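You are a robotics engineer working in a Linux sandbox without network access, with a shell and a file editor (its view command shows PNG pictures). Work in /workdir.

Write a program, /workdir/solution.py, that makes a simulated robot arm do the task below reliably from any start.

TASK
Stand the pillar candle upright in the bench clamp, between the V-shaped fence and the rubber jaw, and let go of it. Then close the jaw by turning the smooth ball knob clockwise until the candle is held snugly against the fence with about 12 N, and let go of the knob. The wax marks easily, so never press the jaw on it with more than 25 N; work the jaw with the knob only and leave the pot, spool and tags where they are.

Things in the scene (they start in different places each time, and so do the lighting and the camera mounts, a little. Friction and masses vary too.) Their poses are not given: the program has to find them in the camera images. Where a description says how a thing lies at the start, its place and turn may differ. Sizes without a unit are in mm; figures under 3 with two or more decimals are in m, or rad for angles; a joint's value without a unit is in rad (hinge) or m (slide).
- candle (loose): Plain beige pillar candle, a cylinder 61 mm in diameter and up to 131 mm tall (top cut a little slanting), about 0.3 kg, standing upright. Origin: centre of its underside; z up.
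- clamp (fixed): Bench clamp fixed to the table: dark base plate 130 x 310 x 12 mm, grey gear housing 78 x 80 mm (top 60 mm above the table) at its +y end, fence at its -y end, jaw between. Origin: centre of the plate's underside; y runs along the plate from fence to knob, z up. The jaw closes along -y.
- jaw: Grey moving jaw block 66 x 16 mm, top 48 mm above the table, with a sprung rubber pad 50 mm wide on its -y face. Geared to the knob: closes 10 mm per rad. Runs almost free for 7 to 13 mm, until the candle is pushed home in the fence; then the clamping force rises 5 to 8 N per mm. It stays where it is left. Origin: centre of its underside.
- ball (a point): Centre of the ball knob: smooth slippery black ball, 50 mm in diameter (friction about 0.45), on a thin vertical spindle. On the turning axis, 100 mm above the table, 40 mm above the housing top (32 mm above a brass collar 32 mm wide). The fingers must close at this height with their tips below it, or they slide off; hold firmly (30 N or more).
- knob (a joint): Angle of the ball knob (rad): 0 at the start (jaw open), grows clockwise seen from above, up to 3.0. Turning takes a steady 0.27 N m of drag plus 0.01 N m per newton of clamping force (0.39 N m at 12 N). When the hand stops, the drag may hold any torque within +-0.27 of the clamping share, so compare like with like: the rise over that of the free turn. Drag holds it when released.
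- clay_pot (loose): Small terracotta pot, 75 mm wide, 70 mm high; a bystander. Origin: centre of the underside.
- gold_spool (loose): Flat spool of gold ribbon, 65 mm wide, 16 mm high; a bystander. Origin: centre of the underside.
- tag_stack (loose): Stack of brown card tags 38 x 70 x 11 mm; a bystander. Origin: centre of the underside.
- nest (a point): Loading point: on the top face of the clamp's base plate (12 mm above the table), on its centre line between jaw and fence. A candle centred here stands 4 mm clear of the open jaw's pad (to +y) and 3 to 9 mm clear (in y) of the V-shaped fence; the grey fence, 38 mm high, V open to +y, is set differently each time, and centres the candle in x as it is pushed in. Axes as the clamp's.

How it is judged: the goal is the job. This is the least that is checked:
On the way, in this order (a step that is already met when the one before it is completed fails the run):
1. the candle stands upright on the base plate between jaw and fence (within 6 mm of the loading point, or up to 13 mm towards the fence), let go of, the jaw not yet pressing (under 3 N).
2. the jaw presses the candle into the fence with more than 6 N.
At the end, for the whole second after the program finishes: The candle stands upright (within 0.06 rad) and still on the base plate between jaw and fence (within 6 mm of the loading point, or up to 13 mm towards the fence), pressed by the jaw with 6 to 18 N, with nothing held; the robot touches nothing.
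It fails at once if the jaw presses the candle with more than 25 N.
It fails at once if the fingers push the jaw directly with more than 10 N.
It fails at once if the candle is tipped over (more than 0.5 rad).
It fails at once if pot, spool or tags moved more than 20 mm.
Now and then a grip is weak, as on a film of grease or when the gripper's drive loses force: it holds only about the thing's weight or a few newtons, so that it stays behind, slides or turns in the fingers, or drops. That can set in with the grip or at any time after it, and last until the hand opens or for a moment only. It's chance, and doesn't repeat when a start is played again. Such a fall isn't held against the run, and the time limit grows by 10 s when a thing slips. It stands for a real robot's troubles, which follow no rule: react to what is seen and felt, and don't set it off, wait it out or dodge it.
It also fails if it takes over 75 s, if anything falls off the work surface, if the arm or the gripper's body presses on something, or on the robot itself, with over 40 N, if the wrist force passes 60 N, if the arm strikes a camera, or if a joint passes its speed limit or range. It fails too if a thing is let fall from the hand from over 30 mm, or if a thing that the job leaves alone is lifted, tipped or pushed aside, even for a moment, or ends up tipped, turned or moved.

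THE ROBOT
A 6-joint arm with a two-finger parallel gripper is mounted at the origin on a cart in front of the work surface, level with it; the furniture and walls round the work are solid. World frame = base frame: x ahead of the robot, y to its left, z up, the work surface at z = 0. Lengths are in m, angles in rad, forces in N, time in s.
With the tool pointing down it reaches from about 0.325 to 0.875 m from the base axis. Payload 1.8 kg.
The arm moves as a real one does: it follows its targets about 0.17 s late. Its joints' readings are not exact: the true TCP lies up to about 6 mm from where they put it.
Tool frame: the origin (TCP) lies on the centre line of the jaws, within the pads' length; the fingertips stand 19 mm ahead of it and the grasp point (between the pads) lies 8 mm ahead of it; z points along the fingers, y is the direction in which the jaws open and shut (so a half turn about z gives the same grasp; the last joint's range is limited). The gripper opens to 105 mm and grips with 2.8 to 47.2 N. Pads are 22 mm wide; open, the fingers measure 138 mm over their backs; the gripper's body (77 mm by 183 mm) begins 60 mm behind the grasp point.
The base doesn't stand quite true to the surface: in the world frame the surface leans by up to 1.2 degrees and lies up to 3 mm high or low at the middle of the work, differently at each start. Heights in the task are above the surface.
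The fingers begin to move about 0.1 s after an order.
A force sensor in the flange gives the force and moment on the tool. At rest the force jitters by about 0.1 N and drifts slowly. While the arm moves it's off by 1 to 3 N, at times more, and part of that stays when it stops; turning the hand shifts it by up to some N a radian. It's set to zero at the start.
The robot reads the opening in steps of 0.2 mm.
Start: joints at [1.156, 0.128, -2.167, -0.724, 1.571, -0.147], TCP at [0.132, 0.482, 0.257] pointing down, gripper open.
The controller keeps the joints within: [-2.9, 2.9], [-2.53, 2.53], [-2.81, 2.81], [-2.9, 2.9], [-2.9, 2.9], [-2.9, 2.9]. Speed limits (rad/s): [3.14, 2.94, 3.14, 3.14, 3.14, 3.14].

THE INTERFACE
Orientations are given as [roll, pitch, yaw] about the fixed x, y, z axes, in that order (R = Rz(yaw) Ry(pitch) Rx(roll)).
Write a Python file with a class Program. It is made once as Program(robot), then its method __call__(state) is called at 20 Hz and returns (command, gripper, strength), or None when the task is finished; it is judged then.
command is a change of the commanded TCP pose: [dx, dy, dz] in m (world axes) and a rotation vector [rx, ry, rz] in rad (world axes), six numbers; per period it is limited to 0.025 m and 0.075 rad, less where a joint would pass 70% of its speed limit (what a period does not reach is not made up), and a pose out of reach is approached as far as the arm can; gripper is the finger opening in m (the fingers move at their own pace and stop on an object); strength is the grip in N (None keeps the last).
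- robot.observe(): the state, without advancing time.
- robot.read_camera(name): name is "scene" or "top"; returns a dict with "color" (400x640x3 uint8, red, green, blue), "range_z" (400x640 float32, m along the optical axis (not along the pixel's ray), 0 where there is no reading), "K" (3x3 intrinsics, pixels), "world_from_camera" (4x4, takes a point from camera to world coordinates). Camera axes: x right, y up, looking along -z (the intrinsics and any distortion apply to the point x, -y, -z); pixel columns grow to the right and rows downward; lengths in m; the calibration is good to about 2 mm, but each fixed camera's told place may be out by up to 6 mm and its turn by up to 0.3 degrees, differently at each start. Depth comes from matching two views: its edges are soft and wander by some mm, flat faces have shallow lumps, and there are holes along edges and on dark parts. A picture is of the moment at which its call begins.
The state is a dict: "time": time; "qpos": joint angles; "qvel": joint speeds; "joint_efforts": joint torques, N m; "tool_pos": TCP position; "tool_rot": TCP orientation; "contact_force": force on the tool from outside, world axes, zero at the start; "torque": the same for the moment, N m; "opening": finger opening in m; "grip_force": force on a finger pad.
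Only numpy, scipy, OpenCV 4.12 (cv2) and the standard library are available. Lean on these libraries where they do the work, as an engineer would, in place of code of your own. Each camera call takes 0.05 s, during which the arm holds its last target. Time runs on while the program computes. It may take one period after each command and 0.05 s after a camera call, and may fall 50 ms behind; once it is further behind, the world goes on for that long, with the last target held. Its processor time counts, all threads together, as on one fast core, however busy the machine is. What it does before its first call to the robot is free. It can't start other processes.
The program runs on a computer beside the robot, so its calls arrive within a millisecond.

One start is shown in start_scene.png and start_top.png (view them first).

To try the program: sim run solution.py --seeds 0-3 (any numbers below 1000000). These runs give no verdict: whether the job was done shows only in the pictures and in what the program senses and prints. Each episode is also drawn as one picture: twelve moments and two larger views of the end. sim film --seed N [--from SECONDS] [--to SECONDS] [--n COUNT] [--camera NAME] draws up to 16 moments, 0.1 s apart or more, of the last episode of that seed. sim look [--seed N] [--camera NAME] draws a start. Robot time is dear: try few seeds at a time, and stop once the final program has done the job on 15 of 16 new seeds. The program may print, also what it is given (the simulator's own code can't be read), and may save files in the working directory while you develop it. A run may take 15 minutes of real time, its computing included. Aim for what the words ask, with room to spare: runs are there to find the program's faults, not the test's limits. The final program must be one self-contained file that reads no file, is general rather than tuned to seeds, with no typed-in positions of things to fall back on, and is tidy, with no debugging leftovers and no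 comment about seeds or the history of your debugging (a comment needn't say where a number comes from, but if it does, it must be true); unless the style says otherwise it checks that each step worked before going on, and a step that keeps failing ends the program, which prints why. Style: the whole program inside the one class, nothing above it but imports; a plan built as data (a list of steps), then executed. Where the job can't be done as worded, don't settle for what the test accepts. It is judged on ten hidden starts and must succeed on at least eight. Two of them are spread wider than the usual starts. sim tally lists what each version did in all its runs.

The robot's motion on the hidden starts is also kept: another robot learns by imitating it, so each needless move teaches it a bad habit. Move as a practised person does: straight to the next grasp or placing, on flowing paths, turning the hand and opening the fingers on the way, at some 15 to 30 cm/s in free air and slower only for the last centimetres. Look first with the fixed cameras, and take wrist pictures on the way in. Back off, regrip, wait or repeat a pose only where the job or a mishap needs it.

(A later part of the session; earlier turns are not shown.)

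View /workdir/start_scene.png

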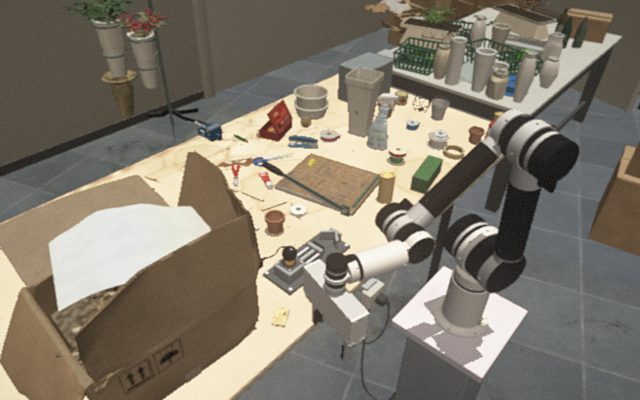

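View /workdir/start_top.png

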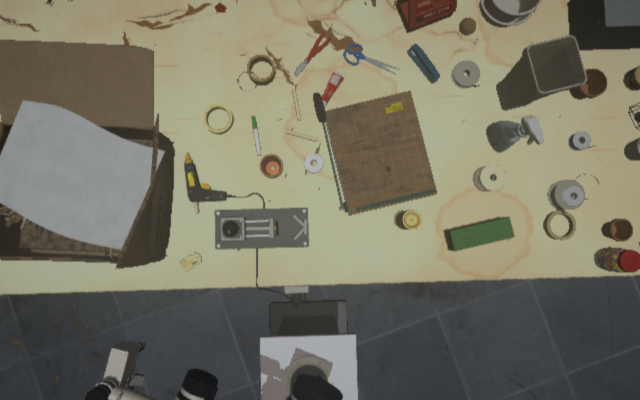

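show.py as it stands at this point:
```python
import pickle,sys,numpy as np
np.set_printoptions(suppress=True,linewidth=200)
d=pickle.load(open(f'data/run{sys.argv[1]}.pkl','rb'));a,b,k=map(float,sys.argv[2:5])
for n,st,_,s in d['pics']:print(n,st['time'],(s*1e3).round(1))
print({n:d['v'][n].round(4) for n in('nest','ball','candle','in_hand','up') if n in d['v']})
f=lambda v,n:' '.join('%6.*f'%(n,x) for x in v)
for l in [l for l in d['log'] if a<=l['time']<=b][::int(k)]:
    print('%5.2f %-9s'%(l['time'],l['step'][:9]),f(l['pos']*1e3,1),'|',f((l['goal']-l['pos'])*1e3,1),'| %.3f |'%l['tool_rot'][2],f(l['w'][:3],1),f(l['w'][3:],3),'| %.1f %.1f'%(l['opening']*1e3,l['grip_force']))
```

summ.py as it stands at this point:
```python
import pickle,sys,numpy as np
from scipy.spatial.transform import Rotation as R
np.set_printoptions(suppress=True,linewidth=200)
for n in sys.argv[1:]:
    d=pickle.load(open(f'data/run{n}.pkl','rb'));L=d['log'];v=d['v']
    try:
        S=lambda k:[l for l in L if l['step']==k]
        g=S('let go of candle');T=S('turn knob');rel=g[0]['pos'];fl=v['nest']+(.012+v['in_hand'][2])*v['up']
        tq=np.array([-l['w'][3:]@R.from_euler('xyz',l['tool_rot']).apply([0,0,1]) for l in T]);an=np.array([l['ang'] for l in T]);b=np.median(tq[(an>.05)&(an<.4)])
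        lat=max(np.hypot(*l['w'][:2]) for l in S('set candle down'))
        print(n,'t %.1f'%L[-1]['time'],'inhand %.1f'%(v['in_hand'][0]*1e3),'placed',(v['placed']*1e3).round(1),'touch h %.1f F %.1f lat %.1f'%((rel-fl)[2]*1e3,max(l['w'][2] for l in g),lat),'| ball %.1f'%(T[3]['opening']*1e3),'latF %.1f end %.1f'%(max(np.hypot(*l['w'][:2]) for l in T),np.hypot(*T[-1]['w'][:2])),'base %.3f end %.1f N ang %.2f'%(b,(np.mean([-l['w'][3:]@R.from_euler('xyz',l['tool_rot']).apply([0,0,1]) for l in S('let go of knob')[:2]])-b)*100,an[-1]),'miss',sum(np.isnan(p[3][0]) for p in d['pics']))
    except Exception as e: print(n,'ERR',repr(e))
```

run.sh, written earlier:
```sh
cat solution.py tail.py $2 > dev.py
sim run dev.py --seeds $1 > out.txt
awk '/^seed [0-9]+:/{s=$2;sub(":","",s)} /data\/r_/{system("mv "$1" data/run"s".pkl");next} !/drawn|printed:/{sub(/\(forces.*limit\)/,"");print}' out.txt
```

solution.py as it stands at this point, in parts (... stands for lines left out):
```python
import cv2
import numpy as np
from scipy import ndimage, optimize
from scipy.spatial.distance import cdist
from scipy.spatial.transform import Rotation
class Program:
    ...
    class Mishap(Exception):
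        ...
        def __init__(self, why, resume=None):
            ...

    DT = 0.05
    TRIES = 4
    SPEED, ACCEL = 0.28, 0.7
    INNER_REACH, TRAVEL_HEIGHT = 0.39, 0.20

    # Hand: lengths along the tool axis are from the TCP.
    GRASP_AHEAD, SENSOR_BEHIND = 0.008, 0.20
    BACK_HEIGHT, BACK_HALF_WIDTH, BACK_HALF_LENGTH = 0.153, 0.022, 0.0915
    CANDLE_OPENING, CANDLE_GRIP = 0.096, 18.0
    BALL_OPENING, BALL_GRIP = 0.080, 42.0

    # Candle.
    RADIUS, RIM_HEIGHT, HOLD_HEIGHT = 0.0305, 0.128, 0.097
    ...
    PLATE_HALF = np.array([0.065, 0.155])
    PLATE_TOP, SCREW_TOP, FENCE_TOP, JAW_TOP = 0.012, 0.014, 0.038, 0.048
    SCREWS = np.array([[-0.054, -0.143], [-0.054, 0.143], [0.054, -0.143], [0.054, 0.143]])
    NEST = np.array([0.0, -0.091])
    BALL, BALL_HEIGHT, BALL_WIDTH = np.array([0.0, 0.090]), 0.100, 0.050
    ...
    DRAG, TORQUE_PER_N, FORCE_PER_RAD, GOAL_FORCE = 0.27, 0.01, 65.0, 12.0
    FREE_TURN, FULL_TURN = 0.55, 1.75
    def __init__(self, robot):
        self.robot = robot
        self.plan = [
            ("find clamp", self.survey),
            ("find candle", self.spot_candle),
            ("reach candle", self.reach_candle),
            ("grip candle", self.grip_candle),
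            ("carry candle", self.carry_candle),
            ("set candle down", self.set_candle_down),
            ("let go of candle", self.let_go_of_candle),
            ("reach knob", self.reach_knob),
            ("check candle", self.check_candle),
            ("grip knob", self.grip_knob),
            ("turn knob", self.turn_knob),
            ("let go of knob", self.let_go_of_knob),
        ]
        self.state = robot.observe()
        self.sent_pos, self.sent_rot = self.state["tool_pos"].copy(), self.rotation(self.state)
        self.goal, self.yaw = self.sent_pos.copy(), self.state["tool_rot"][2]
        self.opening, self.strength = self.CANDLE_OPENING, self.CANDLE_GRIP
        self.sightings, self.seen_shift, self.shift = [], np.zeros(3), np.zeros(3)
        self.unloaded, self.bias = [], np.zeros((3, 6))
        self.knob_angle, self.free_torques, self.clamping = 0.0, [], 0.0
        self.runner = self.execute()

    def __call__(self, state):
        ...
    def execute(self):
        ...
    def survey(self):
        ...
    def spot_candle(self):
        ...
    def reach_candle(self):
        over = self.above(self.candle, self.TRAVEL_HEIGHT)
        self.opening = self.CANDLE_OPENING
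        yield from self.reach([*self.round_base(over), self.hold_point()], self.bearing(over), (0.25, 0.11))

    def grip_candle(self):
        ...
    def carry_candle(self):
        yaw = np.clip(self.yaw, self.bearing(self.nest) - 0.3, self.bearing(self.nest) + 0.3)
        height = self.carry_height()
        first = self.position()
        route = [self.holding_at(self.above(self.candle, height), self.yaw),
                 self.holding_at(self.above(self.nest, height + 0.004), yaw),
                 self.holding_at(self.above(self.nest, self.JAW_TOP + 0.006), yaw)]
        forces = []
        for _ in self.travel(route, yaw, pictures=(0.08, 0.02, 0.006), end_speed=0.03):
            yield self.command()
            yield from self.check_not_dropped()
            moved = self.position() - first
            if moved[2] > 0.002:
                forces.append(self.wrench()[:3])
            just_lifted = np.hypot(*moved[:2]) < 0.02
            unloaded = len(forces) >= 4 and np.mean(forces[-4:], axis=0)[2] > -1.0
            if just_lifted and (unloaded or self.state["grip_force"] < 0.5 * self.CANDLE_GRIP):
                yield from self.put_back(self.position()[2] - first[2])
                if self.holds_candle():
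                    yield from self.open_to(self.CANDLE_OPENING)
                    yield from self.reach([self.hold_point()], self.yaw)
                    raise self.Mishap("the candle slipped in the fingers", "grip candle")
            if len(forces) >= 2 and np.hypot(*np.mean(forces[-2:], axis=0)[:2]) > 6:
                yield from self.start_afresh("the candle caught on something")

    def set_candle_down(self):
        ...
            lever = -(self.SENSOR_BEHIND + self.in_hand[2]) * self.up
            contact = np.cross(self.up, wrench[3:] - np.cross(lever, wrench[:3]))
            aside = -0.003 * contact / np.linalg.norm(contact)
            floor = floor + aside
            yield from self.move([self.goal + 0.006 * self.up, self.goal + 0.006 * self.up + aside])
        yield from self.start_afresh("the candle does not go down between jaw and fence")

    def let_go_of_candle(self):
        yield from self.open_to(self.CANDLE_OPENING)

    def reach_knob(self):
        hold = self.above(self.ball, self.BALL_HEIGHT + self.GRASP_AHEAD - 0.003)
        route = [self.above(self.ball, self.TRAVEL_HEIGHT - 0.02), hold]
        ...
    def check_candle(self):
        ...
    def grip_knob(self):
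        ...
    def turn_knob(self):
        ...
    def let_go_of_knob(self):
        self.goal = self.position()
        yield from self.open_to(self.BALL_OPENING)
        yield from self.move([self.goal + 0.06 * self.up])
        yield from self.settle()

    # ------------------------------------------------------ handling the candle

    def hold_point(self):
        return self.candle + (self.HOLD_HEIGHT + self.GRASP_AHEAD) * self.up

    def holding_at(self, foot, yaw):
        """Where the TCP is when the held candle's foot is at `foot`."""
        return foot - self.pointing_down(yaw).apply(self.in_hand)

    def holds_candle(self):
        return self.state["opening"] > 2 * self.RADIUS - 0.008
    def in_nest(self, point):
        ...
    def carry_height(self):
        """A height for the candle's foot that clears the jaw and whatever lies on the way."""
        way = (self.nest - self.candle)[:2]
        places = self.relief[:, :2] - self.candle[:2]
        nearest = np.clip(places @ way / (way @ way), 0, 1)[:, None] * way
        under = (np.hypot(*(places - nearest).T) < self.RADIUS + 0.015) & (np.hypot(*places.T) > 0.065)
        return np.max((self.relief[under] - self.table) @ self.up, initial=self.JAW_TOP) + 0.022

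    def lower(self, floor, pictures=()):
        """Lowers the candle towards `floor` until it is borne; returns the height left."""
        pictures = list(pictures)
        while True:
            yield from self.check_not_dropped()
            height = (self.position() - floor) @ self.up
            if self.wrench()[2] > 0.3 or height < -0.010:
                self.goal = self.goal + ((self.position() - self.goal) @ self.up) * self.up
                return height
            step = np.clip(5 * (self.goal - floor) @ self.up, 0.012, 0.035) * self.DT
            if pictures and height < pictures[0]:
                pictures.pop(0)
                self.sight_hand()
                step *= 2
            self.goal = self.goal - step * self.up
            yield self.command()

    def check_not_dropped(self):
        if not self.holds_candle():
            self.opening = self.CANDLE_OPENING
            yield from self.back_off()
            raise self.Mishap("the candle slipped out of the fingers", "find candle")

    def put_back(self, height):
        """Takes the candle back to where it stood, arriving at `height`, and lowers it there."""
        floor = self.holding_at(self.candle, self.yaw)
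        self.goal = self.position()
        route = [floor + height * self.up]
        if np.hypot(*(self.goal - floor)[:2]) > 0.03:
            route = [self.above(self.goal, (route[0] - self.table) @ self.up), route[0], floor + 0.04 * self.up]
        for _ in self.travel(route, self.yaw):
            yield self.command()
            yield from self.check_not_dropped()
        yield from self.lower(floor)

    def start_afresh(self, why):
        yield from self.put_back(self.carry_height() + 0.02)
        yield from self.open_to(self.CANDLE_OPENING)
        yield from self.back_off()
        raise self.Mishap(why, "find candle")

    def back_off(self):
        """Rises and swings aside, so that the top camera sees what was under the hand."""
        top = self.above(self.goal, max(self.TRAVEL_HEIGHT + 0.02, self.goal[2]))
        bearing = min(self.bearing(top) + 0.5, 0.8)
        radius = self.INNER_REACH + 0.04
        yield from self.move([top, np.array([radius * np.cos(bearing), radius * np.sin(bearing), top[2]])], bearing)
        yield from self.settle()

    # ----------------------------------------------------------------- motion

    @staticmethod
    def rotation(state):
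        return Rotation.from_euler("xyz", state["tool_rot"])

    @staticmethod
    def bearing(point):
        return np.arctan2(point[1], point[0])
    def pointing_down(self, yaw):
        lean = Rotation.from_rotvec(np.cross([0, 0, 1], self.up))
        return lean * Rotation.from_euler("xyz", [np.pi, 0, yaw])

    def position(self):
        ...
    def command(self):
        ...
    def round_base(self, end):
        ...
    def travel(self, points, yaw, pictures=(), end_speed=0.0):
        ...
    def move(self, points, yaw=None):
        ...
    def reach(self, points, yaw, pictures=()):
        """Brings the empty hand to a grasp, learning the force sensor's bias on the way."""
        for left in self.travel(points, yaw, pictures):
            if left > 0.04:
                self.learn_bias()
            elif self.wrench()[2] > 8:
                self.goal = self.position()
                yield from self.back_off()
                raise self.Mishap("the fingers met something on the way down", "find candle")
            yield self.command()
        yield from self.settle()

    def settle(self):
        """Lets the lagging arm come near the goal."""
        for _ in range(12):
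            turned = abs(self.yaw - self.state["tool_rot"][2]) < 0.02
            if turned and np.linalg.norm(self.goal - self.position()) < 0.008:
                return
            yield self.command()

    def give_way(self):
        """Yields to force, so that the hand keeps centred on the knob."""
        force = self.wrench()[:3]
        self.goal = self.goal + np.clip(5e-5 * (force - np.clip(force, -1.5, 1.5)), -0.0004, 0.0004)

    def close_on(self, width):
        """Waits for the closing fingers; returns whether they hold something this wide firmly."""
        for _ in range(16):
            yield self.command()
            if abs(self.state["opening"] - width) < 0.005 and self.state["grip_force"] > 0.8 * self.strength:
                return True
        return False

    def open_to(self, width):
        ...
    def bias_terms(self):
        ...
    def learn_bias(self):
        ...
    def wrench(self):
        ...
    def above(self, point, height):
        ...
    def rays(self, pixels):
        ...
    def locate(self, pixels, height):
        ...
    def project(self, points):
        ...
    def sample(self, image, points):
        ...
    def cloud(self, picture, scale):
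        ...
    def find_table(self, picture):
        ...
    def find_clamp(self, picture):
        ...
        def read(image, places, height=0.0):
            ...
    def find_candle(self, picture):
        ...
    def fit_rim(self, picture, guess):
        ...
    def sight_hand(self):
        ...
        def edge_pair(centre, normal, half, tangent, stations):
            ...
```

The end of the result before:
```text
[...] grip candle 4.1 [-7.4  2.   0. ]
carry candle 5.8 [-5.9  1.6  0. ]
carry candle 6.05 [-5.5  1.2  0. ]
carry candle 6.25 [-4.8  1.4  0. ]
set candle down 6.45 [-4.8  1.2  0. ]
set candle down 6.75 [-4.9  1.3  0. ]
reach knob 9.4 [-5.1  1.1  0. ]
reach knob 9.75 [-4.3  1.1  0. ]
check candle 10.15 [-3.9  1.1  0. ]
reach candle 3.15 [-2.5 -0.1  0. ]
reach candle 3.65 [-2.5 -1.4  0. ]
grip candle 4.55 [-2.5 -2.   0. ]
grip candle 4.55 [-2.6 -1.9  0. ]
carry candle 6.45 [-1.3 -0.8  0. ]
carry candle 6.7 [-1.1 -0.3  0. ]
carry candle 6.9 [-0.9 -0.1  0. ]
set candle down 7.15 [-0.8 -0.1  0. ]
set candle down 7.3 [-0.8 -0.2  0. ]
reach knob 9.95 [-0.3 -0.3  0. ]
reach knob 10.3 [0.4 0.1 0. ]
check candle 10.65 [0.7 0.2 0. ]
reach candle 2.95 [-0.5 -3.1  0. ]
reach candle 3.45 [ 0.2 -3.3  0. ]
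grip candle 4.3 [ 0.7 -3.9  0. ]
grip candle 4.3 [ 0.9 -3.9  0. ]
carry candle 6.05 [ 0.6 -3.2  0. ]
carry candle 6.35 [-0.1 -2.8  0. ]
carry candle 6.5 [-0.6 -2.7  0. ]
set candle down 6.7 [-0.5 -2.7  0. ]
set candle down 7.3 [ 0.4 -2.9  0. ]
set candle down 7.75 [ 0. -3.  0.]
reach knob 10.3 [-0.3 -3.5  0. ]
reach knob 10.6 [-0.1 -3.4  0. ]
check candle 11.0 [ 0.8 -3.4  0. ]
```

```bash
cd /workdir; python3 show.py 7 4.8 8.2 2 | grep '|'; echo;python3 show.py 7 11 14 4 | grep '|'; echo; python3 show.py 9 6.3 11 2| grep '|'; echo; python3 show.py 8 11 16 3| grep '|'
python3 - <<'E'
import pickle,cv2,numpy as np
d=pickle.load(open('data/run7.pkl','rb'))
ims=[cv2.resize(p[2][170:290,200:400,::-1],None,fx=4,fy=4,interpolation=cv2.INTER_CUBIC) for p in d['pics'] if p[0]=='check candle']
cv2.imwrite('pics/a.png',np.hstack(ims))
E
```

View /workdir/pics/a.png

```text
 4.80 carry can  508.1 -373.6  102.0 |   -1.5    0.1    0.6 | -0.638 |    0.6    0.7    3.9  0.275 -0.216 -0.012 | 60.7 18.0
 4.90 carry can  507.9 -373.7  102.0 |   -1.3   -0.1   11.0 | -0.638 |    1.4    0.7    5.8  0.315 -0.301 -0.013 | 60.7 18.0
 5.00 carry can  506.9 -373.2  101.4 |    0.6   -0.6   -0.0 | -0.633 |    0.6   -0.0    0.1  0.041 -0.072  0.008 | 59.9 6.2
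 5.10 carry can  505.9 -372.5  106.6 |    2.2   -2.0   -5.2 | -0.626 |    0.2    0.8    0.9  0.014 -0.020  0.006 | 59.9 5.8
 5.20 carry can  506.1 -372.7  107.2 |    1.9   -1.9   -0.0 | -0.622 |   -0.3   -0.1    0.8  0.012  0.011  0.015 | 59.9 5.8
 5.30 carry can  506.2 -372.8  104.8 |    1.8   -1.8    2.4 | -0.621 |   -0.1   -0.3   -0.5  0.012 -0.003  0.002 | 59.9 5.8
 5.40 carry can  506.2 -372.8  104.6 |    1.8   -1.8    2.6 | -0.620 |    0.1    0.2   -0.5  0.007 -0.001  0.015 | 71.8 0.0
 5.50 carry can  506.7 -373.3  105.2 |    0.7   -0.8   -1.4 | -0.620 |   -0.1    0.2   -0.3  0.007  0.006  0.008 | 89.4 0.0
 5.60 carry can  507.3 -373.8  105.8 |   -0.6    0.4   -6.4 | -0.620 |    0.1    0.5   -0.1 -0.003 -0.010  0.006 | 95.3 0.0
 5.70 grip cand  507.2 -373.8  105.6 |   -0.6    0.5   -6.6 | -0.620 |    0.3    0.1   -0.7  0.008  0.013 -0.006 | 95.9 0.0
 5.90 grip cand  508.0 -374.5  102.6 |   -1.4    1.1   -3.5 | -0.620 |    0.1    0.2   -0.2  0.012 -0.006 -0.007 | 84.2 0.0
 6.00 grip cand  508.0 -374.5  101.8 |   -1.5    1.2   -2.8 | -0.620 |    0.3    0.1   -0.4  0.005 -0.012  0.007 | 65.9 0.0
 6.10 carry can  508.1 -374.6  101.8 |   -1.5    1.1    0.8 | -0.620 |   -0.2   -0.2    1.7  0.025 -0.042 -0.002 | 59.7 18.0
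 6.20 carry can  508.0 -374.5  101.8 |   -1.2    0.6   11.2 | -0.619 |    1.1   -0.4    5.0 -0.083 -0.177 -0.013 | 59.7 18.0
 6.30 carry can  507.3 -373.9  101.9 |   -0.2   -0.7   28.2 | -0.614 |   -0.0   -0.3   -1.7 -0.067 -0.086  0.001 | 59.7 18.0
 6.40 carry can  505.1 -371.8  107.4 |    2.0   -1.8   37.6 | -0.605 |    0.6    0.1   -3.9  0.009 -0.006 -0.004 | 59.7 18.0
 6.50 carry can  503.9 -370.6  121.5 |    2.3    4.3   34.7 | -0.592 |    0.2    0.1   -2.1 -0.012 -0.016  0.008 | 59.7 18.0
 6.60 carry can  502.8 -369.6  136.8 |    1.2   18.1   28.4 | -0.576 |    0.4   -0.5   -2.2 -0.011 -0.018  0.014 | 59.7 18.0
 6.70 carry can  503.3 -367.8  152.3 |   -2.6   39.4   18.9 | -0.559 |    0.1   -1.8   -1.5 -0.168 -0.043  0.007 | 59.7 18.0
 6.80 carry can  501.6 -355.1  162.3 |   -5.0   54.2   11.4 | -0.536 |   -0.1   -1.8   -1.7 -0.116 -0.017 -0.003 | 59.7 18.0
 6.90 carry can  497.5 -332.5  167.0 |   -5.1   59.4    7.4 | -0.508 |    0.2   -0.7   -2.0 -0.069 -0.033 -0.001 | 59.7 18.0
 7.00 carry can  493.4 -306.1  169.8 |   -5.2   60.7    5.4 | -0.477 |    0.1   -0.4   -2.3 -0.021 -0.007 -0.001 | 59.7 18.0
 7.10 carry can  489.8 -278.9  171.6 |   -5.7   61.1    4.3 | -0.444 |   -0.3    0.3   -1.7 -0.015 -0.025  0.003 | 59.7 18.0
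 7.20 carry can  485.9 -251.3  172.4 |   -5.9   61.2    4.2 | -0.409 |   -0.1   -0.6   -2.0 -0.009 -0.027 -0.003 | 59.7 18.0
 7.30 carry can  482.0 -223.6  173.2 |   -6.1   61.2    4.2 | -0.376 |    0.7   -0.2   -1.4 -0.008 -0.021 -0.010 | 59.7 18.0
 7.40 carry can  478.1 -196.0  174.0 |   -6.4   61.3    4.0 | -0.344 |    0.3   -0.1   -3.5 -0.014 -0.019 -0.013 | 59.7 18.0
 7.50 carry can  474.2 -168.3  174.8 |   -6.6   61.3    3.9 | -0.313 |   -0.6   -0.2   -2.6 -0.019 -0.001 -0.003 | 59.7 18.0
 7.60 carry can  470.3 -140.7  175.6 |   -6.8   61.3    3.8 | -0.284 |    0.5    1.0   -1.8 -0.021 -0.021 -0.002 | 59.7 18.0
 7.70 carry can  466.5 -113.0  176.5 |   -7.1   61.3    3.7 | -0.257 |    0.5    0.4   -2.3 -0.014 -0.009 -0.005 | 59.7 18.0
 7.80 carry can  462.6  -85.3  177.3 |   -7.3   61.3    3.6 | -0.233 |    0.4    0.2   -1.7 -0.007 -0.021  0.001 | 59.7 18.0
 7.90 carry can  458.2  -57.0  178.0 |   -9.0   73.3    2.9 | -0.213 |    0.0    0.3   -2.7 -0.019  0.004  0.001 | 59.7 18.0
 8.05 carry can  452.5  -18.9  179.2 |   -6.2   55.1    0.5 | -0.192 |   -0.6   -0.7   -1.6 -0.108 -0.018  0.005 | 59.7 18.0
 8.15 carry can  449.1    7.2  179.1 |   -4.7   41.8   -2.0 | -0.183 |   -1.0    0.9   -2.2  0.049 -0.021 -0.014 | 59.7 18.0

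11.00 reach kno  442.0   62.5  178.2 |    8.6   32.5   16.1 | 0.072 |    1.0    0.4   -0.2 -0.045 -0.004  0.004 | 96.1 0.0
11.20 reach kno  447.9   94.2  192.8 |   12.2   55.3   -0.5 | 0.249 |   -1.7   -0.4    0.7 -0.039  0.022  0.008 | 96.1 0.0
11.40 reach kno  457.8  145.6  196.3 |   11.5   57.0  -14.4 | 0.434 |   -0.8    0.3   -0.2 -0.012  0.015 -0.007 | 96.1 0.0
11.65 reach kno  466.0  203.6  180.5 |    8.6   28.6  -27.4 | 0.625 |    0.2    0.9    0.2  0.025 -0.017 -0.012 | 96.1 0.0
11.90 reach kno  470.8  230.4  148.1 |    4.5    3.1  -33.1 | 0.738 |   -0.5    1.6    0.2  0.033  0.001 -0.003 | 96.1 0.0
12.10 reach kno  475.5  233.8  122.8 |   -0.2   -0.2  -13.0 | 0.752 |    0.3    0.2   -0.6  0.005 -0.019  0.003 | 96.1 0.0
12.35 check can  476.1  234.2  113.1 |   -0.9   -0.8    4.5 | 0.756 |    0.2   -0.3    0.1  0.005 -0.006 -0.016 | 96.1 0.0
12.55 check can  474.5  233.7  116.1 |    0.3   -0.9   36.6 | 0.758 |   -0.1    0.1   -1.4  0.003 -0.002 -0.014 | 80.6 0.0
12.75 check can  469.7  232.2  145.6 |   -1.1    2.3   49.0 | 0.765 |    0.3   -0.2   -0.7  0.004 -0.011  0.002 | 80.0 0.0
12.95 check can  465.0  234.2  188.3 |  -23.1   11.5   29.8 | 0.774 |    0.1    0.2    0.6 -0.027 -0.045 -0.013 | 80.0 0.0
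13.15 check can  444.1  246.6  217.4 |  -49.7   19.9    7.4 | 0.784 |    0.4    0.2    0.5 -0.014 -0.056 -0.002 | 80.0 0.0
13.35 check can  398.5  266.5  225.4 |  -55.0   22.5   -0.6 | 0.792 |    1.3   -1.0    0.8 -0.002 -0.014 -0.017 | 80.0 0.0
13.55 check can  347.2  287.6  223.9 |  -38.3   16.7    0.9 | 0.800 |   -0.2   -0.8   -0.8 -0.012  0.015 -0.006 | 80.0 0.0
13.75 check can  312.2  303.0  224.5 |  -12.6    5.4    0.2 | 0.803 |   -0.0   -0.2   -0.4  0.004  0.029 -0.019 | 80.0 0.0
14.00 reach can  300.5  308.4  225.0 |    3.0   -6.7   -0.9 | 0.801 |    0.1    0.1   -0.2 -0.002 -0.001 -0.008 | 80.0 0.0

 6.30 carry can  476.9 -105.2  177.5 |    0.6   63.3    3.3 | -0.256 |   -0.1   -0.3   -4.0  0.018 -0.031 -0.003 | 61.1 18.0
 6.40 carry can  476.2  -77.5  177.7 |    0.3   63.5    3.2 | -0.229 |   -0.9   -0.2   -4.6  0.012 -0.020  0.006 | 61.1 18.0
 6.50 carry can  475.4  -49.8  177.8 |    0.1   63.8    2.9 | -0.206 |    1.2    1.0   -3.5  0.011 -0.005  0.014 | 61.1 18.0
 6.65 carry can  474.9   -9.2  177.9 |   -0.8   58.2    0.8 | -0.179 |   -0.9    2.0   -4.2  0.144  0.001  0.009 | 61.1 18.0
 6.75 carry can  474.5   14.6  177.7 |   -0.9   48.7   -1.7 | -0.171 |    0.2   -0.3   -5.2  0.023 -0.019  0.016 | 61.1 18.0
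 6.90 carry can  473.9   46.9  178.7 |   -0.7   23.2  -10.5 | -0.160 |    0.1    1.2   -3.7  0.181  0.006 -0.003 | 61.1 18.0
 7.00 carry can  474.3   59.1  177.4 |   -1.1   11.0  -16.3 | -0.159 |   -1.2    0.5   -3.0  0.113 -0.013 -0.004 | 61.1 18.0
 7.15 set candl  473.1   67.6  166.8 |   -0.0    2.5   -9.2 | -0.156 |   -0.3   -0.6   -4.8  0.070  0.032  0.022 | 61.1 18.0
 7.30 set candl  472.9   69.5  159.6 |    0.2    0.5   -7.3 | -0.155 |   -0.4   -0.1   -4.1  0.023  0.008 -0.001 | 61.1 18.0
 7.40 set candl  473.3   70.0  157.3 |   -0.3   -0.0   -8.4 | -0.155 |   -0.4   -0.3   -3.5  0.023  0.005  0.018 | 61.1 18.0
 7.50 set candl  473.6   70.5  154.2 |   -0.5   -0.4    3.2 | -0.155 |   -0.9    0.1   -3.6  0.198  0.164  0.001 | 61.1 18.0
 7.60 set candl  472.9   70.5  152.2 |   -0.1   -1.0    9.9 | -0.155 |    0.5    0.3   -3.5  0.129 -0.062  0.009 | 61.1 18.0
 7.70 set candl  471.1   70.5  153.3 |    0.4   -2.9    9.2 | -0.155 |   -0.4   -0.2   -4.6  0.008  0.049 -0.020 | 61.1 18.0
 7.85 set candl  470.4   70.6  160.5 |    1.1   -3.1   -3.3 | -0.154 |   -0.0    0.1   -4.3  0.008  0.006  0.021 | 61.1 18.0
 7.95 set candl  470.6   70.6  161.9 |    0.8   -3.1   -8.2 | -0.151 |   -0.9   -0.4   -5.0 -0.006  0.136 -0.011 | 61.1 18.0
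 8.05 set candl  471.7   70.6  161.3 |   -0.3   -3.2  -11.1 | -0.150 |    0.2   -0.3   -4.3  0.015 -0.009  0.012 | 61.1 18.0
 8.15 set candl  473.6   70.6  158.5 |   -2.2   -3.2  -11.8 | -0.149 |   -0.4    0.2   -3.9 -0.001  0.004  0.002 | 61.1 18.0
 8.25 set candl  474.5   70.5  154.7 |   -3.1   -3.0    3.0 | -0.150 |   -1.1   -0.8   -3.1  0.066  0.346 -0.000 | 61.1 18.0
 8.35 set candl  472.7   69.6  152.0 |   -1.1   -2.7   10.3 | -0.151 |   -0.2    0.1   -3.9  0.125 -0.028  0.025 | 61.1 18.0
 8.45 set candl  470.0   68.9  153.5 |    1.8   -4.3    9.2 | -0.152 |    0.9    0.9   -5.9  0.365 -0.275 -0.001 | 61.1 18.0
 8.60 set candl  469.2   66.7  160.6 |    2.5   -2.2   -3.1 | -0.153 |   -1.0    0.2   -3.9 -0.007  0.059 -0.001 | 61.1 18.0
 8.70 set candl  470.2   65.6  161.9 |    1.5   -1.1   -7.9 | -0.154 |   -0.8    0.2   -4.0  0.006  0.045  0.007 | 61.1 18.0
 8.80 set candl  471.1   65.3  160.8 |    0.5   -0.7  -10.3 | -0.154 |   -0.6   -0.0   -3.6  0.011 -0.011  0.002 | 61.1 18.0
 8.90 set candl  473.2   65.0  157.9 |   -1.4   -0.4    0.0 | -0.154 |   -5.7    1.7   12.6 -0.033  1.082 -0.103 | 61.1 18.0
 9.00 set candl  476.0   65.0  157.3 |   -4.2   -0.4    4.1 | -0.154 |   -4.4    5.3   25.6  0.735  0.776 -0.020 | 61.1 17.9
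 9.10 set candl  474.2   65.0  156.9 |   -4.1    1.0    7.0 | -0.154 |   -0.3    2.4    4.1  0.446 -0.251  0.048 | 61.1 18.0
 9.20 set candl  470.9   65.0  157.9 |    0.0    0.0    1.3 | -0.154 |   -1.1   -0.0   -4.8  0.034  0.179 -0.004 | 61.1 18.0
 9.30 set candl  470.7   64.9  161.8 |    0.3    0.1    4.0 | -0.154 |   -0.1   -0.3   -3.0  0.009 -0.049  0.007 | 61.1 18.0
 9.40 set candl  470.7   64.9  162.1 |    0.5    0.2   15.7 | -0.154 |    0.3   -0.2   -4.2 -0.029 -0.115  0.001 | 61.1 18.0
 9.50 set candl  469.4   65.0  164.4 |    2.0   -4.1   21.2 | -0.154 |   -1.1   -0.6   -5.9  0.032  0.040 -0.004 | 61.1 18.0
 9.60 set candl  470.4   64.9  174.6 |    1.7  -16.9   17.0 | -0.154 |   -1.0    1.2   -4.2  0.161  0.000 -0.002 | 61.1 18.0
 9.70 set candl  471.4   60.7  184.5 |    1.6  -33.6   11.0 | -0.151 |   -0.1    1.1   -3.8  0.146  0.016 -0.009 | 61.1 18.0
 9.80 set candl  472.2   48.5  191.2 |    2.0  -48.7    6.3 | -0.150 |   -0.0    0.3   -3.5  0.128  0.012 -0.005 | 61.1 18.0
 9.90 set candl  473.4   28.7  195.5 |    2.0  -56.8    2.3 | -0.150 |    0.3    0.5   -3.0  0.095  0.026  0.001 | 61.1 18.0
10.00 set candl  474.8    3.6  197.8 |    1.9  -59.6    0.2 | -0.151 |   -0.6    0.8   -3.9  0.043  0.003 -0.011 | 61.1 18.0
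10.10 set candl  476.1  -23.7  199.3 |    1.8  -60.4   -1.1 | -0.152 |   -1.1   -0.1   -4.0  0.035  0.018  0.005 | 61.1 18.0
10.20 set candl  477.8  -51.7  202.3 |    1.3  -60.3   -3.9 | -0.152 |   -0.4    0.2   -3.5  0.018  0.018  0.007 | 61.1 18.0
10.30 set candl  479.3  -79.7  203.9 |    1.0  -60.3   -5.2 | -0.153 |    0.7   -0.5   -4.3  0.027  0.020 -0.005 | 61.1 18.0
10.40 set candl  480.4 -107.6  203.9 |    1.2  -60.3   -5.1 | -0.153 |    0.5    0.4   -4.7  0.024  0.034 -0.008 | 61.1 18.0
10.50 set candl  481.6 -135.6  204.0 |    1.2  -60.3   -5.0 | -0.153 |   -0.9   -0.0   -4.4  0.026  0.017  0.012 | 61.1 18.0
10.60 set candl  482.8 -163.6  204.3 |    1.2  -60.3   -5.0 | -0.153 |   -0.4    0.2   -4.3  0.010  0.024  0.002 | 61.1 18.0
10.70 set candl  484.0 -191.6  204.6 |    1.2  -60.3   -5.1 | -0.153 |   -0.7    0.1   -5.1  0.016  0.020 -0.000 | 61.1 18.0
10.80 set candl  485.2 -219.6  204.9 |    1.2  -60.2   -5.2 | -0.153 |   -0.3    0.0   -4.7  0.036  0.023  0.004 | 61.1 18.0
10.90 set candl  486.4 -247.6  205.1 |    1.2  -60.2   -6.5 | -0.153 |    0.9   -0.7   -3.8  0.038  0.019 -0.006 | 61.1 18.0
11.00 set candl  487.7 -275.6  205.3 |    1.0  -56.2  -10.3 | -0.154 |    0.2   -0.2   -4.1  0.021  0.027 -0.002 | 61.1 18.0

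11.00 reach kno  476.1  187.9  118.4 |   -0.8   -0.7  -13.3 | 0.672 |   -0.2    0.3   -0.2  0.002  0.009 -0.004 | 96.1 0.0
11.20 grip knob  475.9  188.2  108.4 |   -0.6   -1.1   -3.4 | 0.674 |   -0.5    0.0    0.0  0.008  0.002 -0.013 | 96.1 0.0
11.35 grip knob  476.3  188.4  108.3 |   -0.9   -1.3   -3.3 | 0.675 |   -0.2   -0.1   -0.0 -0.009 -0.003  0.000 | 84.2 0.0
11.50 grip knob  475.8  188.4  107.2 |   -0.4   -1.2   -2.1 | 0.676 |   -0.1   -0.1   -0.2 -0.012 -0.002 -0.004 | 56.5 0.0
11.65 turn knob  475.8  188.3  106.9 |   -0.8   -1.4   -1.3 | 0.676 |   -5.0   -3.4    7.4 -0.545  0.963  0.016 | 49.0 42.0
11.80 turn knob  475.8  188.3  106.9 |   -1.1   -1.7   -0.3 | 0.652 |   -1.6   -3.2    8.1 -0.522  0.256  0.274 | 49.0 42.0
11.95 turn knob  475.8  188.3  106.9 |   -1.1   -1.9    0.7 | 0.598 |    1.1   -3.7    7.9 -0.672 -0.214  0.279 | 49.0 42.0
12.10 turn knob  475.8  188.2  106.9 |   -1.1   -2.2    1.6 | 0.537 |    1.4   -4.3    7.4 -0.919 -0.401  0.277 | 49.0 42.0
12.25 turn knob  475.8  188.2  107.0 |   -0.9   -2.7    2.0 | 0.475 |    5.1   -5.4   -1.2 -1.074 -1.038  0.276 | 49.0 42.0
12.40 turn knob  475.7  188.1  107.1 |    0.4   -2.8    0.8 | 0.413 |   14.4   -2.9  -13.0 -0.698 -2.704  0.288 | 49.0 42.0
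12.55 turn knob  475.7  188.0  107.1 |    1.6   -3.0   -0.4 | 0.351 |   13.9   -2.4  -13.2 -0.767 -2.750  0.282 | 49.0 42.0
12.70 turn knob  475.7  187.9  107.1 |    2.8   -3.1   -1.6 | 0.289 |   14.5   -2.6  -13.2 -0.832 -2.735  0.298 | 49.0 42.0
12.85 turn knob  475.8  187.9  106.9 |    3.8   -3.5   -1.9 | 0.227 |    8.4   -4.5    5.8 -1.191 -1.686  0.281 | 49.0 42.0
13.00 turn knob  476.0  187.9  106.7 |    3.5   -4.3   -0.5 | 0.165 |   -4.6   -8.3   20.3 -1.948  0.824  0.276 | 49.0 42.0
13.15 turn knob  476.0  187.8  106.7 |    2.9   -5.2    0.7 | 0.104 |   -5.3   -8.2   21.4 -2.075  0.958  0.290 | 49.0 42.0
13.30 turn knob  476.1  187.6  106.7 |    1.9   -5.4    1.9 | 0.041 |   -8.8   -1.4   23.0 -0.975  1.667  0.278 | 49.0 42.0
13.45 turn knob  476.0  187.5  106.9 |    1.2   -5.3    2.9 | -0.021 |   -2.6   -0.1    8.7 -0.651  0.485  0.286 | 49.0 42.0
13.60 turn knob  475.7  187.4  107.1 |    2.3   -4.9    2.0 | -0.084 |   14.6    5.1  -12.0  0.331 -2.669  0.293 | 49.0 42.0
13.75 turn knob  475.7  187.4  107.1 |    3.6   -4.2    0.8 | -0.148 |   15.5    5.2  -12.0  0.251 -2.845  0.284 | 49.0 42.0
13.90 turn knob  475.7  187.3  107.1 |    4.8   -3.7   -0.4 | -0.211 |   15.2    4.1  -11.2 -0.067 -2.657  0.268 | 49.0 42.0
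14.05 turn knob  475.8  187.3  107.0 |    5.6   -3.6   -1.2 | -0.275 |    4.1   -0.3   -3.7 -0.907 -0.679  0.289 | 49.0 42.0
14.20 turn knob  476.1  187.3  106.7 |    4.3   -4.2    0.3 | -0.338 |  -15.0   -7.5   24.1 -2.322  3.115  0.310 | 49.0 42.0
14.35 turn knob  476.0  187.3  106.7 |    3.1   -5.0    1.5 | -0.400 |  -15.0   -6.8   22.3 -2.064  3.045  0.285 | 49.0 42.0
14.50 turn knob  476.0  187.2  106.7 |    2.0   -5.9    2.7 | -0.462 |  -15.8   -8.3   23.3 -2.398  3.362  0.333 | 49.0 42.0
14.65 turn knob  475.9  187.0  106.9 |    1.2   -6.1    3.4 | -0.522 |   -4.5    2.3    3.2 -0.239  1.171  0.336 | 49.0 42.0
14.80 turn knob  475.6  186.9  107.1 |    2.3   -4.9    2.1 | -0.559 |   14.8   11.9  -22.4  1.648 -2.439  0.334 | 49.0 42.0
14.95 turn knob  475.6  186.9  107.1 |    3.5   -3.7    0.9 | -0.582 |   14.3   11.8  -22.2  1.618 -2.420  0.362 | 49.0 42.0
15.10 turn knob  475.6  186.8  107.1 |    3.5   -3.7    0.9 | -0.603 |   14.3   11.1  -21.7  1.547 -2.329  0.372 | 49.0 42.0
15.25 let go of  475.6  186.8  107.1 |    0.0    0.0    0.0 | -0.610 |   13.9   10.8  -21.5  1.523 -2.291  0.377 | 49.0 42.0
15.40 let go of  475.7  186.7  107.3 |   -0.1    0.1   -0.2 | -0.618 |    0.7    0.6   -0.0  0.009 -0.075 -0.001 | 53.1 0.0
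15.55 let go of  475.7  186.7  107.3 |   -0.1    0.2    3.3 | -0.623 |    0.2    0.7    0.3  0.019 -0.010  0.010 | 76.4 0.0
15.70 let go of  475.9  186.5  108.0 |   -0.2    0.3   21.0 | -0.625 |    0.6   -0.1   -0.3  0.009 -0.019  0.003 | 79.8 0.0
15.85 let go of  472.7  185.7  117.4 |    3.1    1.2   37.7 | -0.625 |    0.8   -1.2   -0.6 -0.005 -0.026 -0.010 | 80.0 0.0
16.00 let go of  472.5  185.6  141.5 |    3.3    1.2   24.7 | -0.625 |    0.4    0.1   -0.4  0.008 -0.028 -0.011 | 80.0 0.0
```

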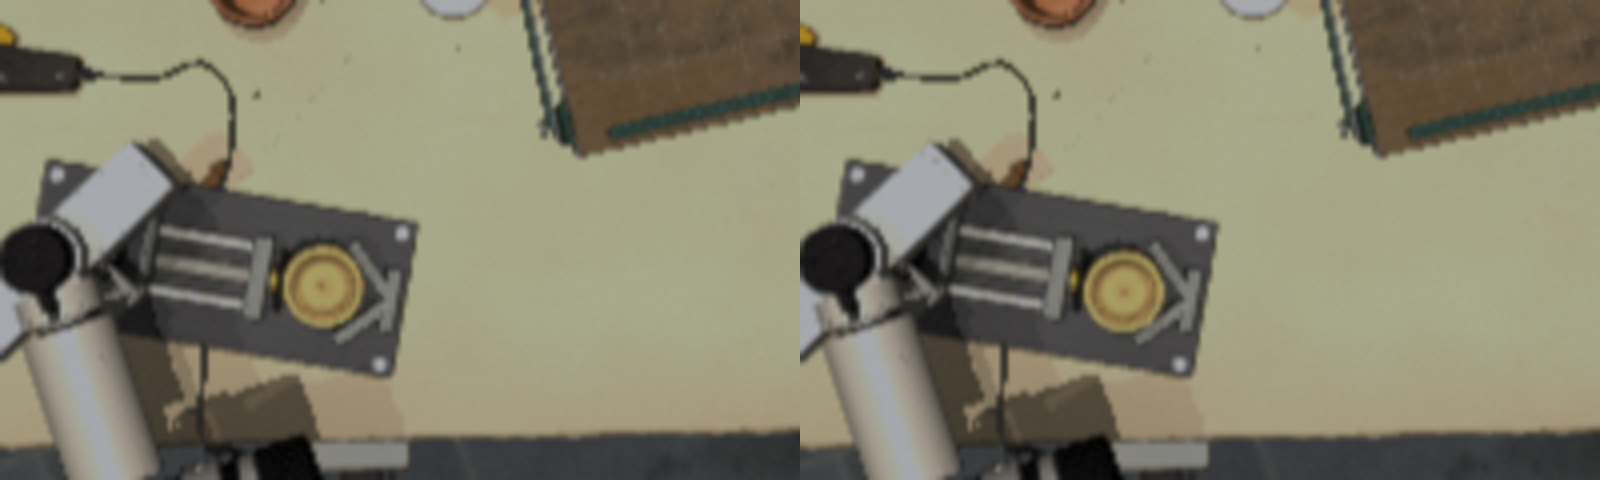

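```bash
cd /workdir; cat > edit.py <<'E'
s=open('solution.py').read()
def rep(a,b):
    global s
    assert s.count(a)==1,a
    s=s.replace(a,b)
rep('''Rotation.from_euler("xyz", [np.pi, 0, yaw])
''','''Rotation.from_euler("xyz", [np.pi, 0, yaw]) * self.cant
''')
rep('''        self.opening, self.strength = self.CANDLE_OPENING, self.CANDLE_GRIP
''','''        self.cant = Rotation.identity()
        self.opening, self.strength = self.CANDLE_OPENING, self.CANDLE_GRIP
''')
rep('''self.strength:
                return True''','''self.strength:
                self.stay()
                return True''')
rep('''    def give_way(self):
        """Yields to force, so that the hand keeps centred on the knob."""
        force = self.wrench()[:3]
        self.goal = self.goal + np.clip(5e-5 * (force - np.clip(force, -1.5, 1.5)), -0.0004, 0.0004)
''','''    def stay(self):
        """Takes the pose the hand has as the goal, so that it does not strain at what it holds."""
        self.goal, self.seen_shift = self.position(), self.shift.copy()
        self.cant = self.cant * self.pointing_down(self.yaw).inv() * self.rotation(self.state)

    def give_way(self):
        """Yields slowly to a large force; joint friction makes quicker yielding swing."""
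        force = self.wrench()[:3]
        self.goal = self.goal + np.clip(2e-5 * (force - np.clip(force, -6, 6)), -0.0003, 0.0003)
''')
rep('''        for left in self.travel(points, yaw, pictures):
            if left > 0.04:''','''        self.cant = Rotation.identity()
        for left in self.travel(points, yaw, pictures):
            if left > 0.04:''')
open('solution.py','w').write(s)
E
python3 edit.py
cat > t_lift.py <<'E'
B2=Program
class Program(B2):
    def __init__(s,r):
        super().__init__(r); s.plan=s.plan[:2]+[('test',s.test)]
    def test(s):
        for var in ('plain','jump','shoulder','strong'):
            s.CANDLE_GRIP=40. if var=='strong' else 18.
            c0=s.candle.copy(); rad=np.r_[c0[:2]/np.hypot(*c0[:2]),0]; tan=np.cross([0,0,1],rad)
            s.cur=var
            yield from s.reach_candle(); yield from s.grip_candle()
            g=s.goal.copy()
            if var=='jump':
                s.goal=g+.024*s.up; yield s.command()
            if var=='shoulder':
                cant=s.cant; piv=np.array([0,0,.267])
                for a in (.02,.04,.05,.06,.06):
                    Q=Rotation.from_rotvec(-a*tan); s.goal=piv+Q.apply(g-piv); s.cant=cant*Rotation.from_rotvec([0,a,0]); yield s.command()
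                for a in (.045,.03,.015,0):
                    s.goal=s.goal+.004*s.up; s.cant=cant*Rotation.from_rotvec([0,a,0]); yield s.command()
            yield from s.move([g+.06*s.up]); yield from s.move([g+.02*s.up])
            fl=s.holding_at(c0,s.yaw)
            yield from s.lower(fl)
            foot=s.position()+s.rotation(s.state).apply(s.in_hand)
            yield from s.open_to(s.CANDLE_OPENING); yield from s.back_off()
            s.find_candle(s.robot.read_camera('top'))
            print(var,s.state['time'],'moved rad/tan',(np.array([rad,tan])@(s.candle-c0)*1e3).round(1),'predicted',(np.array([rad,tan])@(foot-c0)*1e3).round(1),'inhand',s.in_hand[0].round(4))
E
bash run.sh 0-1 t_lift.py; python3 show.py 0 4.6 6 1 | grep '|'
```

```text
seed 0: ran (31.65 s)
  peaks : {'wrist_N': 6.95, 'joint_speed': 0.24}
    plain 9.3 moved rad/tan [0.3 0.4] predicted [0.9 0.3] inhand -0.0015
    jump 16.2 moved rad/tan [0.1 0.1] predicted [0.8 0. ] inhand -0.0016
    shoulder 23.25 moved rad/tan [0.2 0.1] predicted [0.8 0.2] inhand -0.0016
    strong 30.2 moved rad/tan [0.5 0.2] predicted [0.8 0. ] inhand -0.0015
    Done: the candle is clamped with about 0.0 N.
seed 1: ran (31.4 s)
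  peaks : {'wrist_N': 6.11, 'joint_speed': 0.25}
    plain 9.25 moved rad/tan [0.4 1.2] predicted [ 0.9 -0. ] inhand -0.0015
    jump 16.1 moved rad/tan [0.6 1.3] predicted [0.8 0.1] inhand -0.0015
    shoulder 23.05 moved rad/tan [2.  4.1] predicted [1.3 0.1] inhand -0.0015
    strong 29.95 moved rad/tan [0.5 1.4] predicted [0.8 0.1] inhand -0.0015
    Done: the candle is clamped with about 0.0 N.
2 run
 4.65 plain      505.4 -381.7  104.5 |   -1.3    0.1   -3.7 | -0.649 |    0.3    0.5    0.2  0.012 -0.013  0.001 | 84.2 0.0
 4.70 plain      505.3 -381.8  104.2 |   -1.2    0.2   -3.4 | -0.649 |   -0.1    0.4    0.4  0.006 -0.013 -0.001 | 75.4 0.0
 4.75 plain      505.2 -381.7  103.8 |   -1.0    0.1   -3.0 | -0.649 |    0.1   -0.2    0.6  0.000 -0.016  0.004 | 65.9 0.0
 4.80 plain      505.1 -381.7  103.6 |   -0.0   -0.0    1.3 | -0.649 |    0.5    1.5    2.5  0.288 -0.139  0.023 | 61.1 18.0
 4.85 plain      505.2 -381.8  103.6 |   -0.1    0.1    3.5 | -0.649 |    0.2    0.9    3.9  0.389 -0.160  0.008 | 61.1 18.0
 4.90 plain      505.2 -381.8  103.6 |   -0.0   -0.0    7.9 | -0.649 |    0.1    1.3    4.7  0.389 -0.147  0.002 | 61.1 18.0
 4.95 plain      505.1 -381.8  103.6 |   -0.1   -0.1   14.0 | -0.649 |    0.1    1.3    5.4  0.362 -0.125  0.015 | 61.1 18.0
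 5.00 plain      505.1 -381.7  103.6 |   -0.0   -0.2   21.9 | -0.649 |    0.5    1.2    0.5  0.302 -0.205  0.006 | 61.1 18.0
 5.05 plain      504.6 -381.3  104.3 |    0.4   -0.8   30.7 | -0.649 |    0.4   -0.0   -3.4 -0.016 -0.074  0.001 | 61.1 18.0
 5.10 plain      503.7 -380.4  106.5 |    1.3   -1.8   37.7 | -0.649 |   -0.5    0.4   -5.4  0.024 -0.000 -0.003 | 61.1 18.0
 5.15 plain      502.9 -379.7  111.5 |    2.1   -2.6   40.0 | -0.649 |   -1.3    0.0   -5.5  0.006  0.007  0.004 | 61.1 18.0
 5.20 plain      502.3 -379.1  118.7 |    2.7   -3.2   38.4 | -0.649 |    0.1   -0.5   -4.8 -0.028 -0.045  0.008 | 61.1 18.0
 5.25 plain      501.6 -378.4  126.7 |    3.4   -4.0   34.3 | -0.649 |   -0.2   -1.1   -3.3 -0.009 -0.002 -0.006 | 61.1 18.0
 5.30 plain      501.3 -378.1  134.9 |    3.7   -4.3   27.8 | -0.649 |    0.4    0.5   -4.1  0.038  0.011  0.002 | 61.1 18.0
 5.35 plain      501.6 -378.4  143.0 |    3.4   -4.0   20.6 | -0.649 |    0.3    0.6   -1.9  0.006 -0.005  0.006 | 61.1 18.0
 5.40 plain      502.1 -378.9  149.7 |    2.9   -3.5   12.6 | -0.649 |   -0.5    0.9   -3.8 -0.003 -0.017 -0.001 | 61.1 18.0
 5.45 plain      502.6 -379.4  154.9 |    2.3   -3.0    5.2 | -0.649 |   -0.2    0.3   -2.5 -0.006 -0.001 -0.002 | 61.1 18.0
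 5.50 plain      503.3 -380.1  158.5 |    1.7   -2.3   -2.8 | -0.649 |   -0.4    0.0   -3.0 -0.000 -0.007  0.002 | 61.1 18.0
 5.55 plain      503.8 -380.6  160.2 |    1.2   -1.7  -10.6 | -0.649 |    0.2    0.3   -2.0  0.006 -0.008 -0.007 | 61.1 18.0
 5.60 plain      504.0 -380.8  160.4 |    1.0   -1.4  -18.6 | -0.649 |   -0.2   -0.0   -3.7  0.006 -0.006  0.003 | 61.1 18.0
 5.65 plain      504.0 -380.8  159.9 |    1.0   -1.3  -25.2 | -0.649 |   -0.5    0.6   -2.3  0.018  0.000 -0.005 | 61.1 18.0
 5.70 plain      504.7 -381.4  158.2 |    0.3   -0.6  -28.9 | -0.649 |   -0.6    0.7   -2.3  0.062  0.056 -0.004 | 61.1 18.0
 5.75 plain      506.2 -382.9  155.1 |   -1.1    0.9  -29.3 | -0.649 |    0.3   -0.1   -1.6 -0.003 -0.013 -0.021 | 61.1 18.0
 5.80 plain      507.3 -383.9  149.4 |   -2.2    1.9  -25.1 | -0.649 |    0.5    0.2   -2.5 -0.013 -0.036 -0.002 | 61.1 18.0
 5.85 plain      507.5 -384.2  142.5 |   -2.4    2.2  -18.9 | -0.649 |    0.8   -0.3   -2.9 -0.032 -0.068 -0.010 | 61.1 18.0
 5.90 plain      506.8 -383.5  135.3 |   -1.8    1.6  -13.5 | -0.649 |    0.1   -0.8   -2.9 -0.008 -0.019 -0.005 | 61.1 18.0
 5.95 plain      505.9 -382.6  129.4 |   -0.8    0.7   -9.3 | -0.649 |    0.8    0.4   -3.9  0.028 -0.004  0.003 | 61.1 18.0
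 6.00 plain      505.3 -382.1  125.8 |   -0.3    0.2   -7.4 | -0.649 |    0.6    1.0   -3.6  0.049  0.014  0.003 | 61.1 18.0
```

```bash
cd /workdir; cat > edit.py <<'E'
s=open('solution.py').read()
def rep(a,b):
    global s
    assert s.count(a)==1,a
    s=s.replace(a,b)
a=s.index("            just_lifted = ");b=s.index("    def let_go_of_candle")
s=s[:a]+'''            unloaded = len(forces) >= 5 and np.mean(forces[-5:], axis=0)[2] > -0.7
            weak = unloaded or self.state["grip_force"] < 0.5 * self.CANDLE_GRIP
            if weak and np.hypot(*moved[:2]) < 0.02:
                yield from self.start_afresh("the candle slipped in the fingers")
            if len(forces) >= 2 and np.hypot(*np.mean(forces[-2:], axis=0)[:2]) > 6:
                yield from self.start_afresh("the candle caught on something")

    def set_candle_down(self):
        """Lowers the candle by feel, edging away from the fence or jaw if it lands on them."""
        floor = self.holding_at(self.above(self.nest, self.PLATE_TOP), self.yaw)
        for speed, pictures in ((0.035, (0.046, 0.038)), (0.018, ()), (0.018, ())):
            height = yield from self.lower(floor, speed, pictures)
            if height < self.FENCE_TOP - self.PLATE_TOP - 0.006:
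                return
            felt = [self.wrench()]
            for _ in range(2):
                yield self.command()
                felt.append(self.wrench())
            force, moment = np.split(max(felt, key=lambda wrench: wrench[2]), 2)
            lever = -(self.SENSOR_BEHIND + self.in_hand[2]) * self.up
            contact = np.cross(self.up, moment - np.cross(lever, force))
            aside = -0.003 * contact / np.linalg.norm(contact)
            floor = floor + aside
            yield from self.move([floor + (height + 0.012) * self.up])
            yield from self.settle()
        yield from self.start_afresh("the candle does not go down between jaw and fence")

'''+s[b:]
rep("def lower(self, floor, pictures=()):","def lower(self, floor, speed, pictures=()):")
rep("0.012, 0.035) * self.DT","0.012, speed) * self.DT")
a=s.index("    def put_back");b=s.index("    def back_off")
s=s[:a]+'''    def start_afresh(self, why):
        """Stands the candle back where it came from and lets go, to pick it up anew."""
        floor = self.holding_at(self.candle, self.yaw)
        self.goal = self.position()
        if np.hypot(*(self.goal - floor)[:2]) > 0.025:
            over = floor + (self.carry_height() + 0.025) * self.up
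            route = [self.above(self.goal, (over - self.table) @ self.up), over, floor + 0.04 * self.up]
        else:
            route = [floor + ((self.goal - floor) @ self.up) * self.up]
        for _ in self.travel(route, self.yaw):
            yield self.command()
            yield from self.check_not_dropped()
        yield from self.lower(floor, 0.035)
        yield from self.open_to(self.CANDLE_OPENING)
        yield from self.back_off()
        raise self.Mishap(why, "find candle")

'''+s[b:]
rep("SENSOR_BEHIND = 0.008, 0.20","SENSOR_BEHIND = 0.008, 0.18")
rep('''        yield from self.reach([*self.round_base(over), self.hold_point()],''','''        hold = self.candle + (self.HOLD_HEIGHT + self.GRASP_AHEAD) * self.up
        yield from self.reach([*self.round_base(over), hold],''')
rep('''    def hold_point(self):
        return self.candle + (self.HOLD_HEIGHT + self.GRASP_AHEAD) * self.up

''','')
open('solution.py','w').write(s)
E
python3 edit.py; bash run.sh 5-10; python3 summ.py 5 6 7 8 9 10
```

```text
seed 5: ran (25.05 s)
  peaks : {'wrist_N': 13.8, 'joint_speed': 0.39}
    7.5 s, carry candle: the candle slipped in the fingers
    Done: the candle is clamped with about 12.9 N.
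seed 6: ran (18.5 s)
  peaks : {'wrist_N': 20.55, 'joint_speed': 0.23}
    Done: the candle is clamped with about 12.8 N.
seed 7: ran (16.45 s)
  peaks : {'wrist_N': 15.59, 'joint_speed': 0.24}
    Done: the candle is clamped with about 12.1 N.
seed 8: ran (17.5 s)
  peaks : {'wrist_N': 19.19, 'joint_speed': 0.24}
    Done: the candle is clamped with about 12.4 N.
seed 9: ran (18.85 s)
  peaks : {'wrist_N': 11.66, 'joint_speed': 0.23}
    Done: the candle is clamped with about 12.3 N.
seed 10: ran (17.45 s)
  peaks : {'wrist_N': 14.15, 'joint_speed': 0.24}
    Done: the candle is clamped with about 12.1 N.
6 run
5 t 23.6 inhand -1.5 placed [ 3.2 -0.5] touch h 0.7 F 9.9 lat 1.1 | ball 49.0 latF 10.1 end 7.8 base 0.276 end 12.4 N ang 1.31 miss 0
6 t 17.1 inhand -1.9 placed [-1.7  0.8] touch h 0.4 F 8.4 lat 6.3 | ball 49.0 latF 12.8 end 5.7 base 0.284 end 10.8 N ang 1.14 miss 0
7 t 15.1 inhand -1.9 placed [ 4.3 -0.4] touch h 0.6 F 9.8 lat 0.7 | ball 49.0 latF 16.9 end 8.7 base 0.274 end 10.8 N ang 0.96 miss 0
8 t 16.1 inhand -1.9 placed [ 2.4 -0.3] touch h -0.6 F 8.2 lat 1.0 | ball 49.0 latF 13.0 end 8.0 base 0.278 end 11.5 N ang 1.27 miss 0
9 t 17.4 inhand -1.7 placed [-0.4  0.1] touch h 1.2 F 7.2 lat 5.7 | ball 49.0 latF 10.7 end 7.0 base 0.287 end 10.9 N ang 0.95 miss 0
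10 t 16.1 inhand -1.4 placed [2.8 1.1] touch h -0.7 F 11.9 lat 0.8 | ball 49.0 latF 9.8 end 9.4 base 0.285 end 11.7 N ang 1.48 miss 0
```

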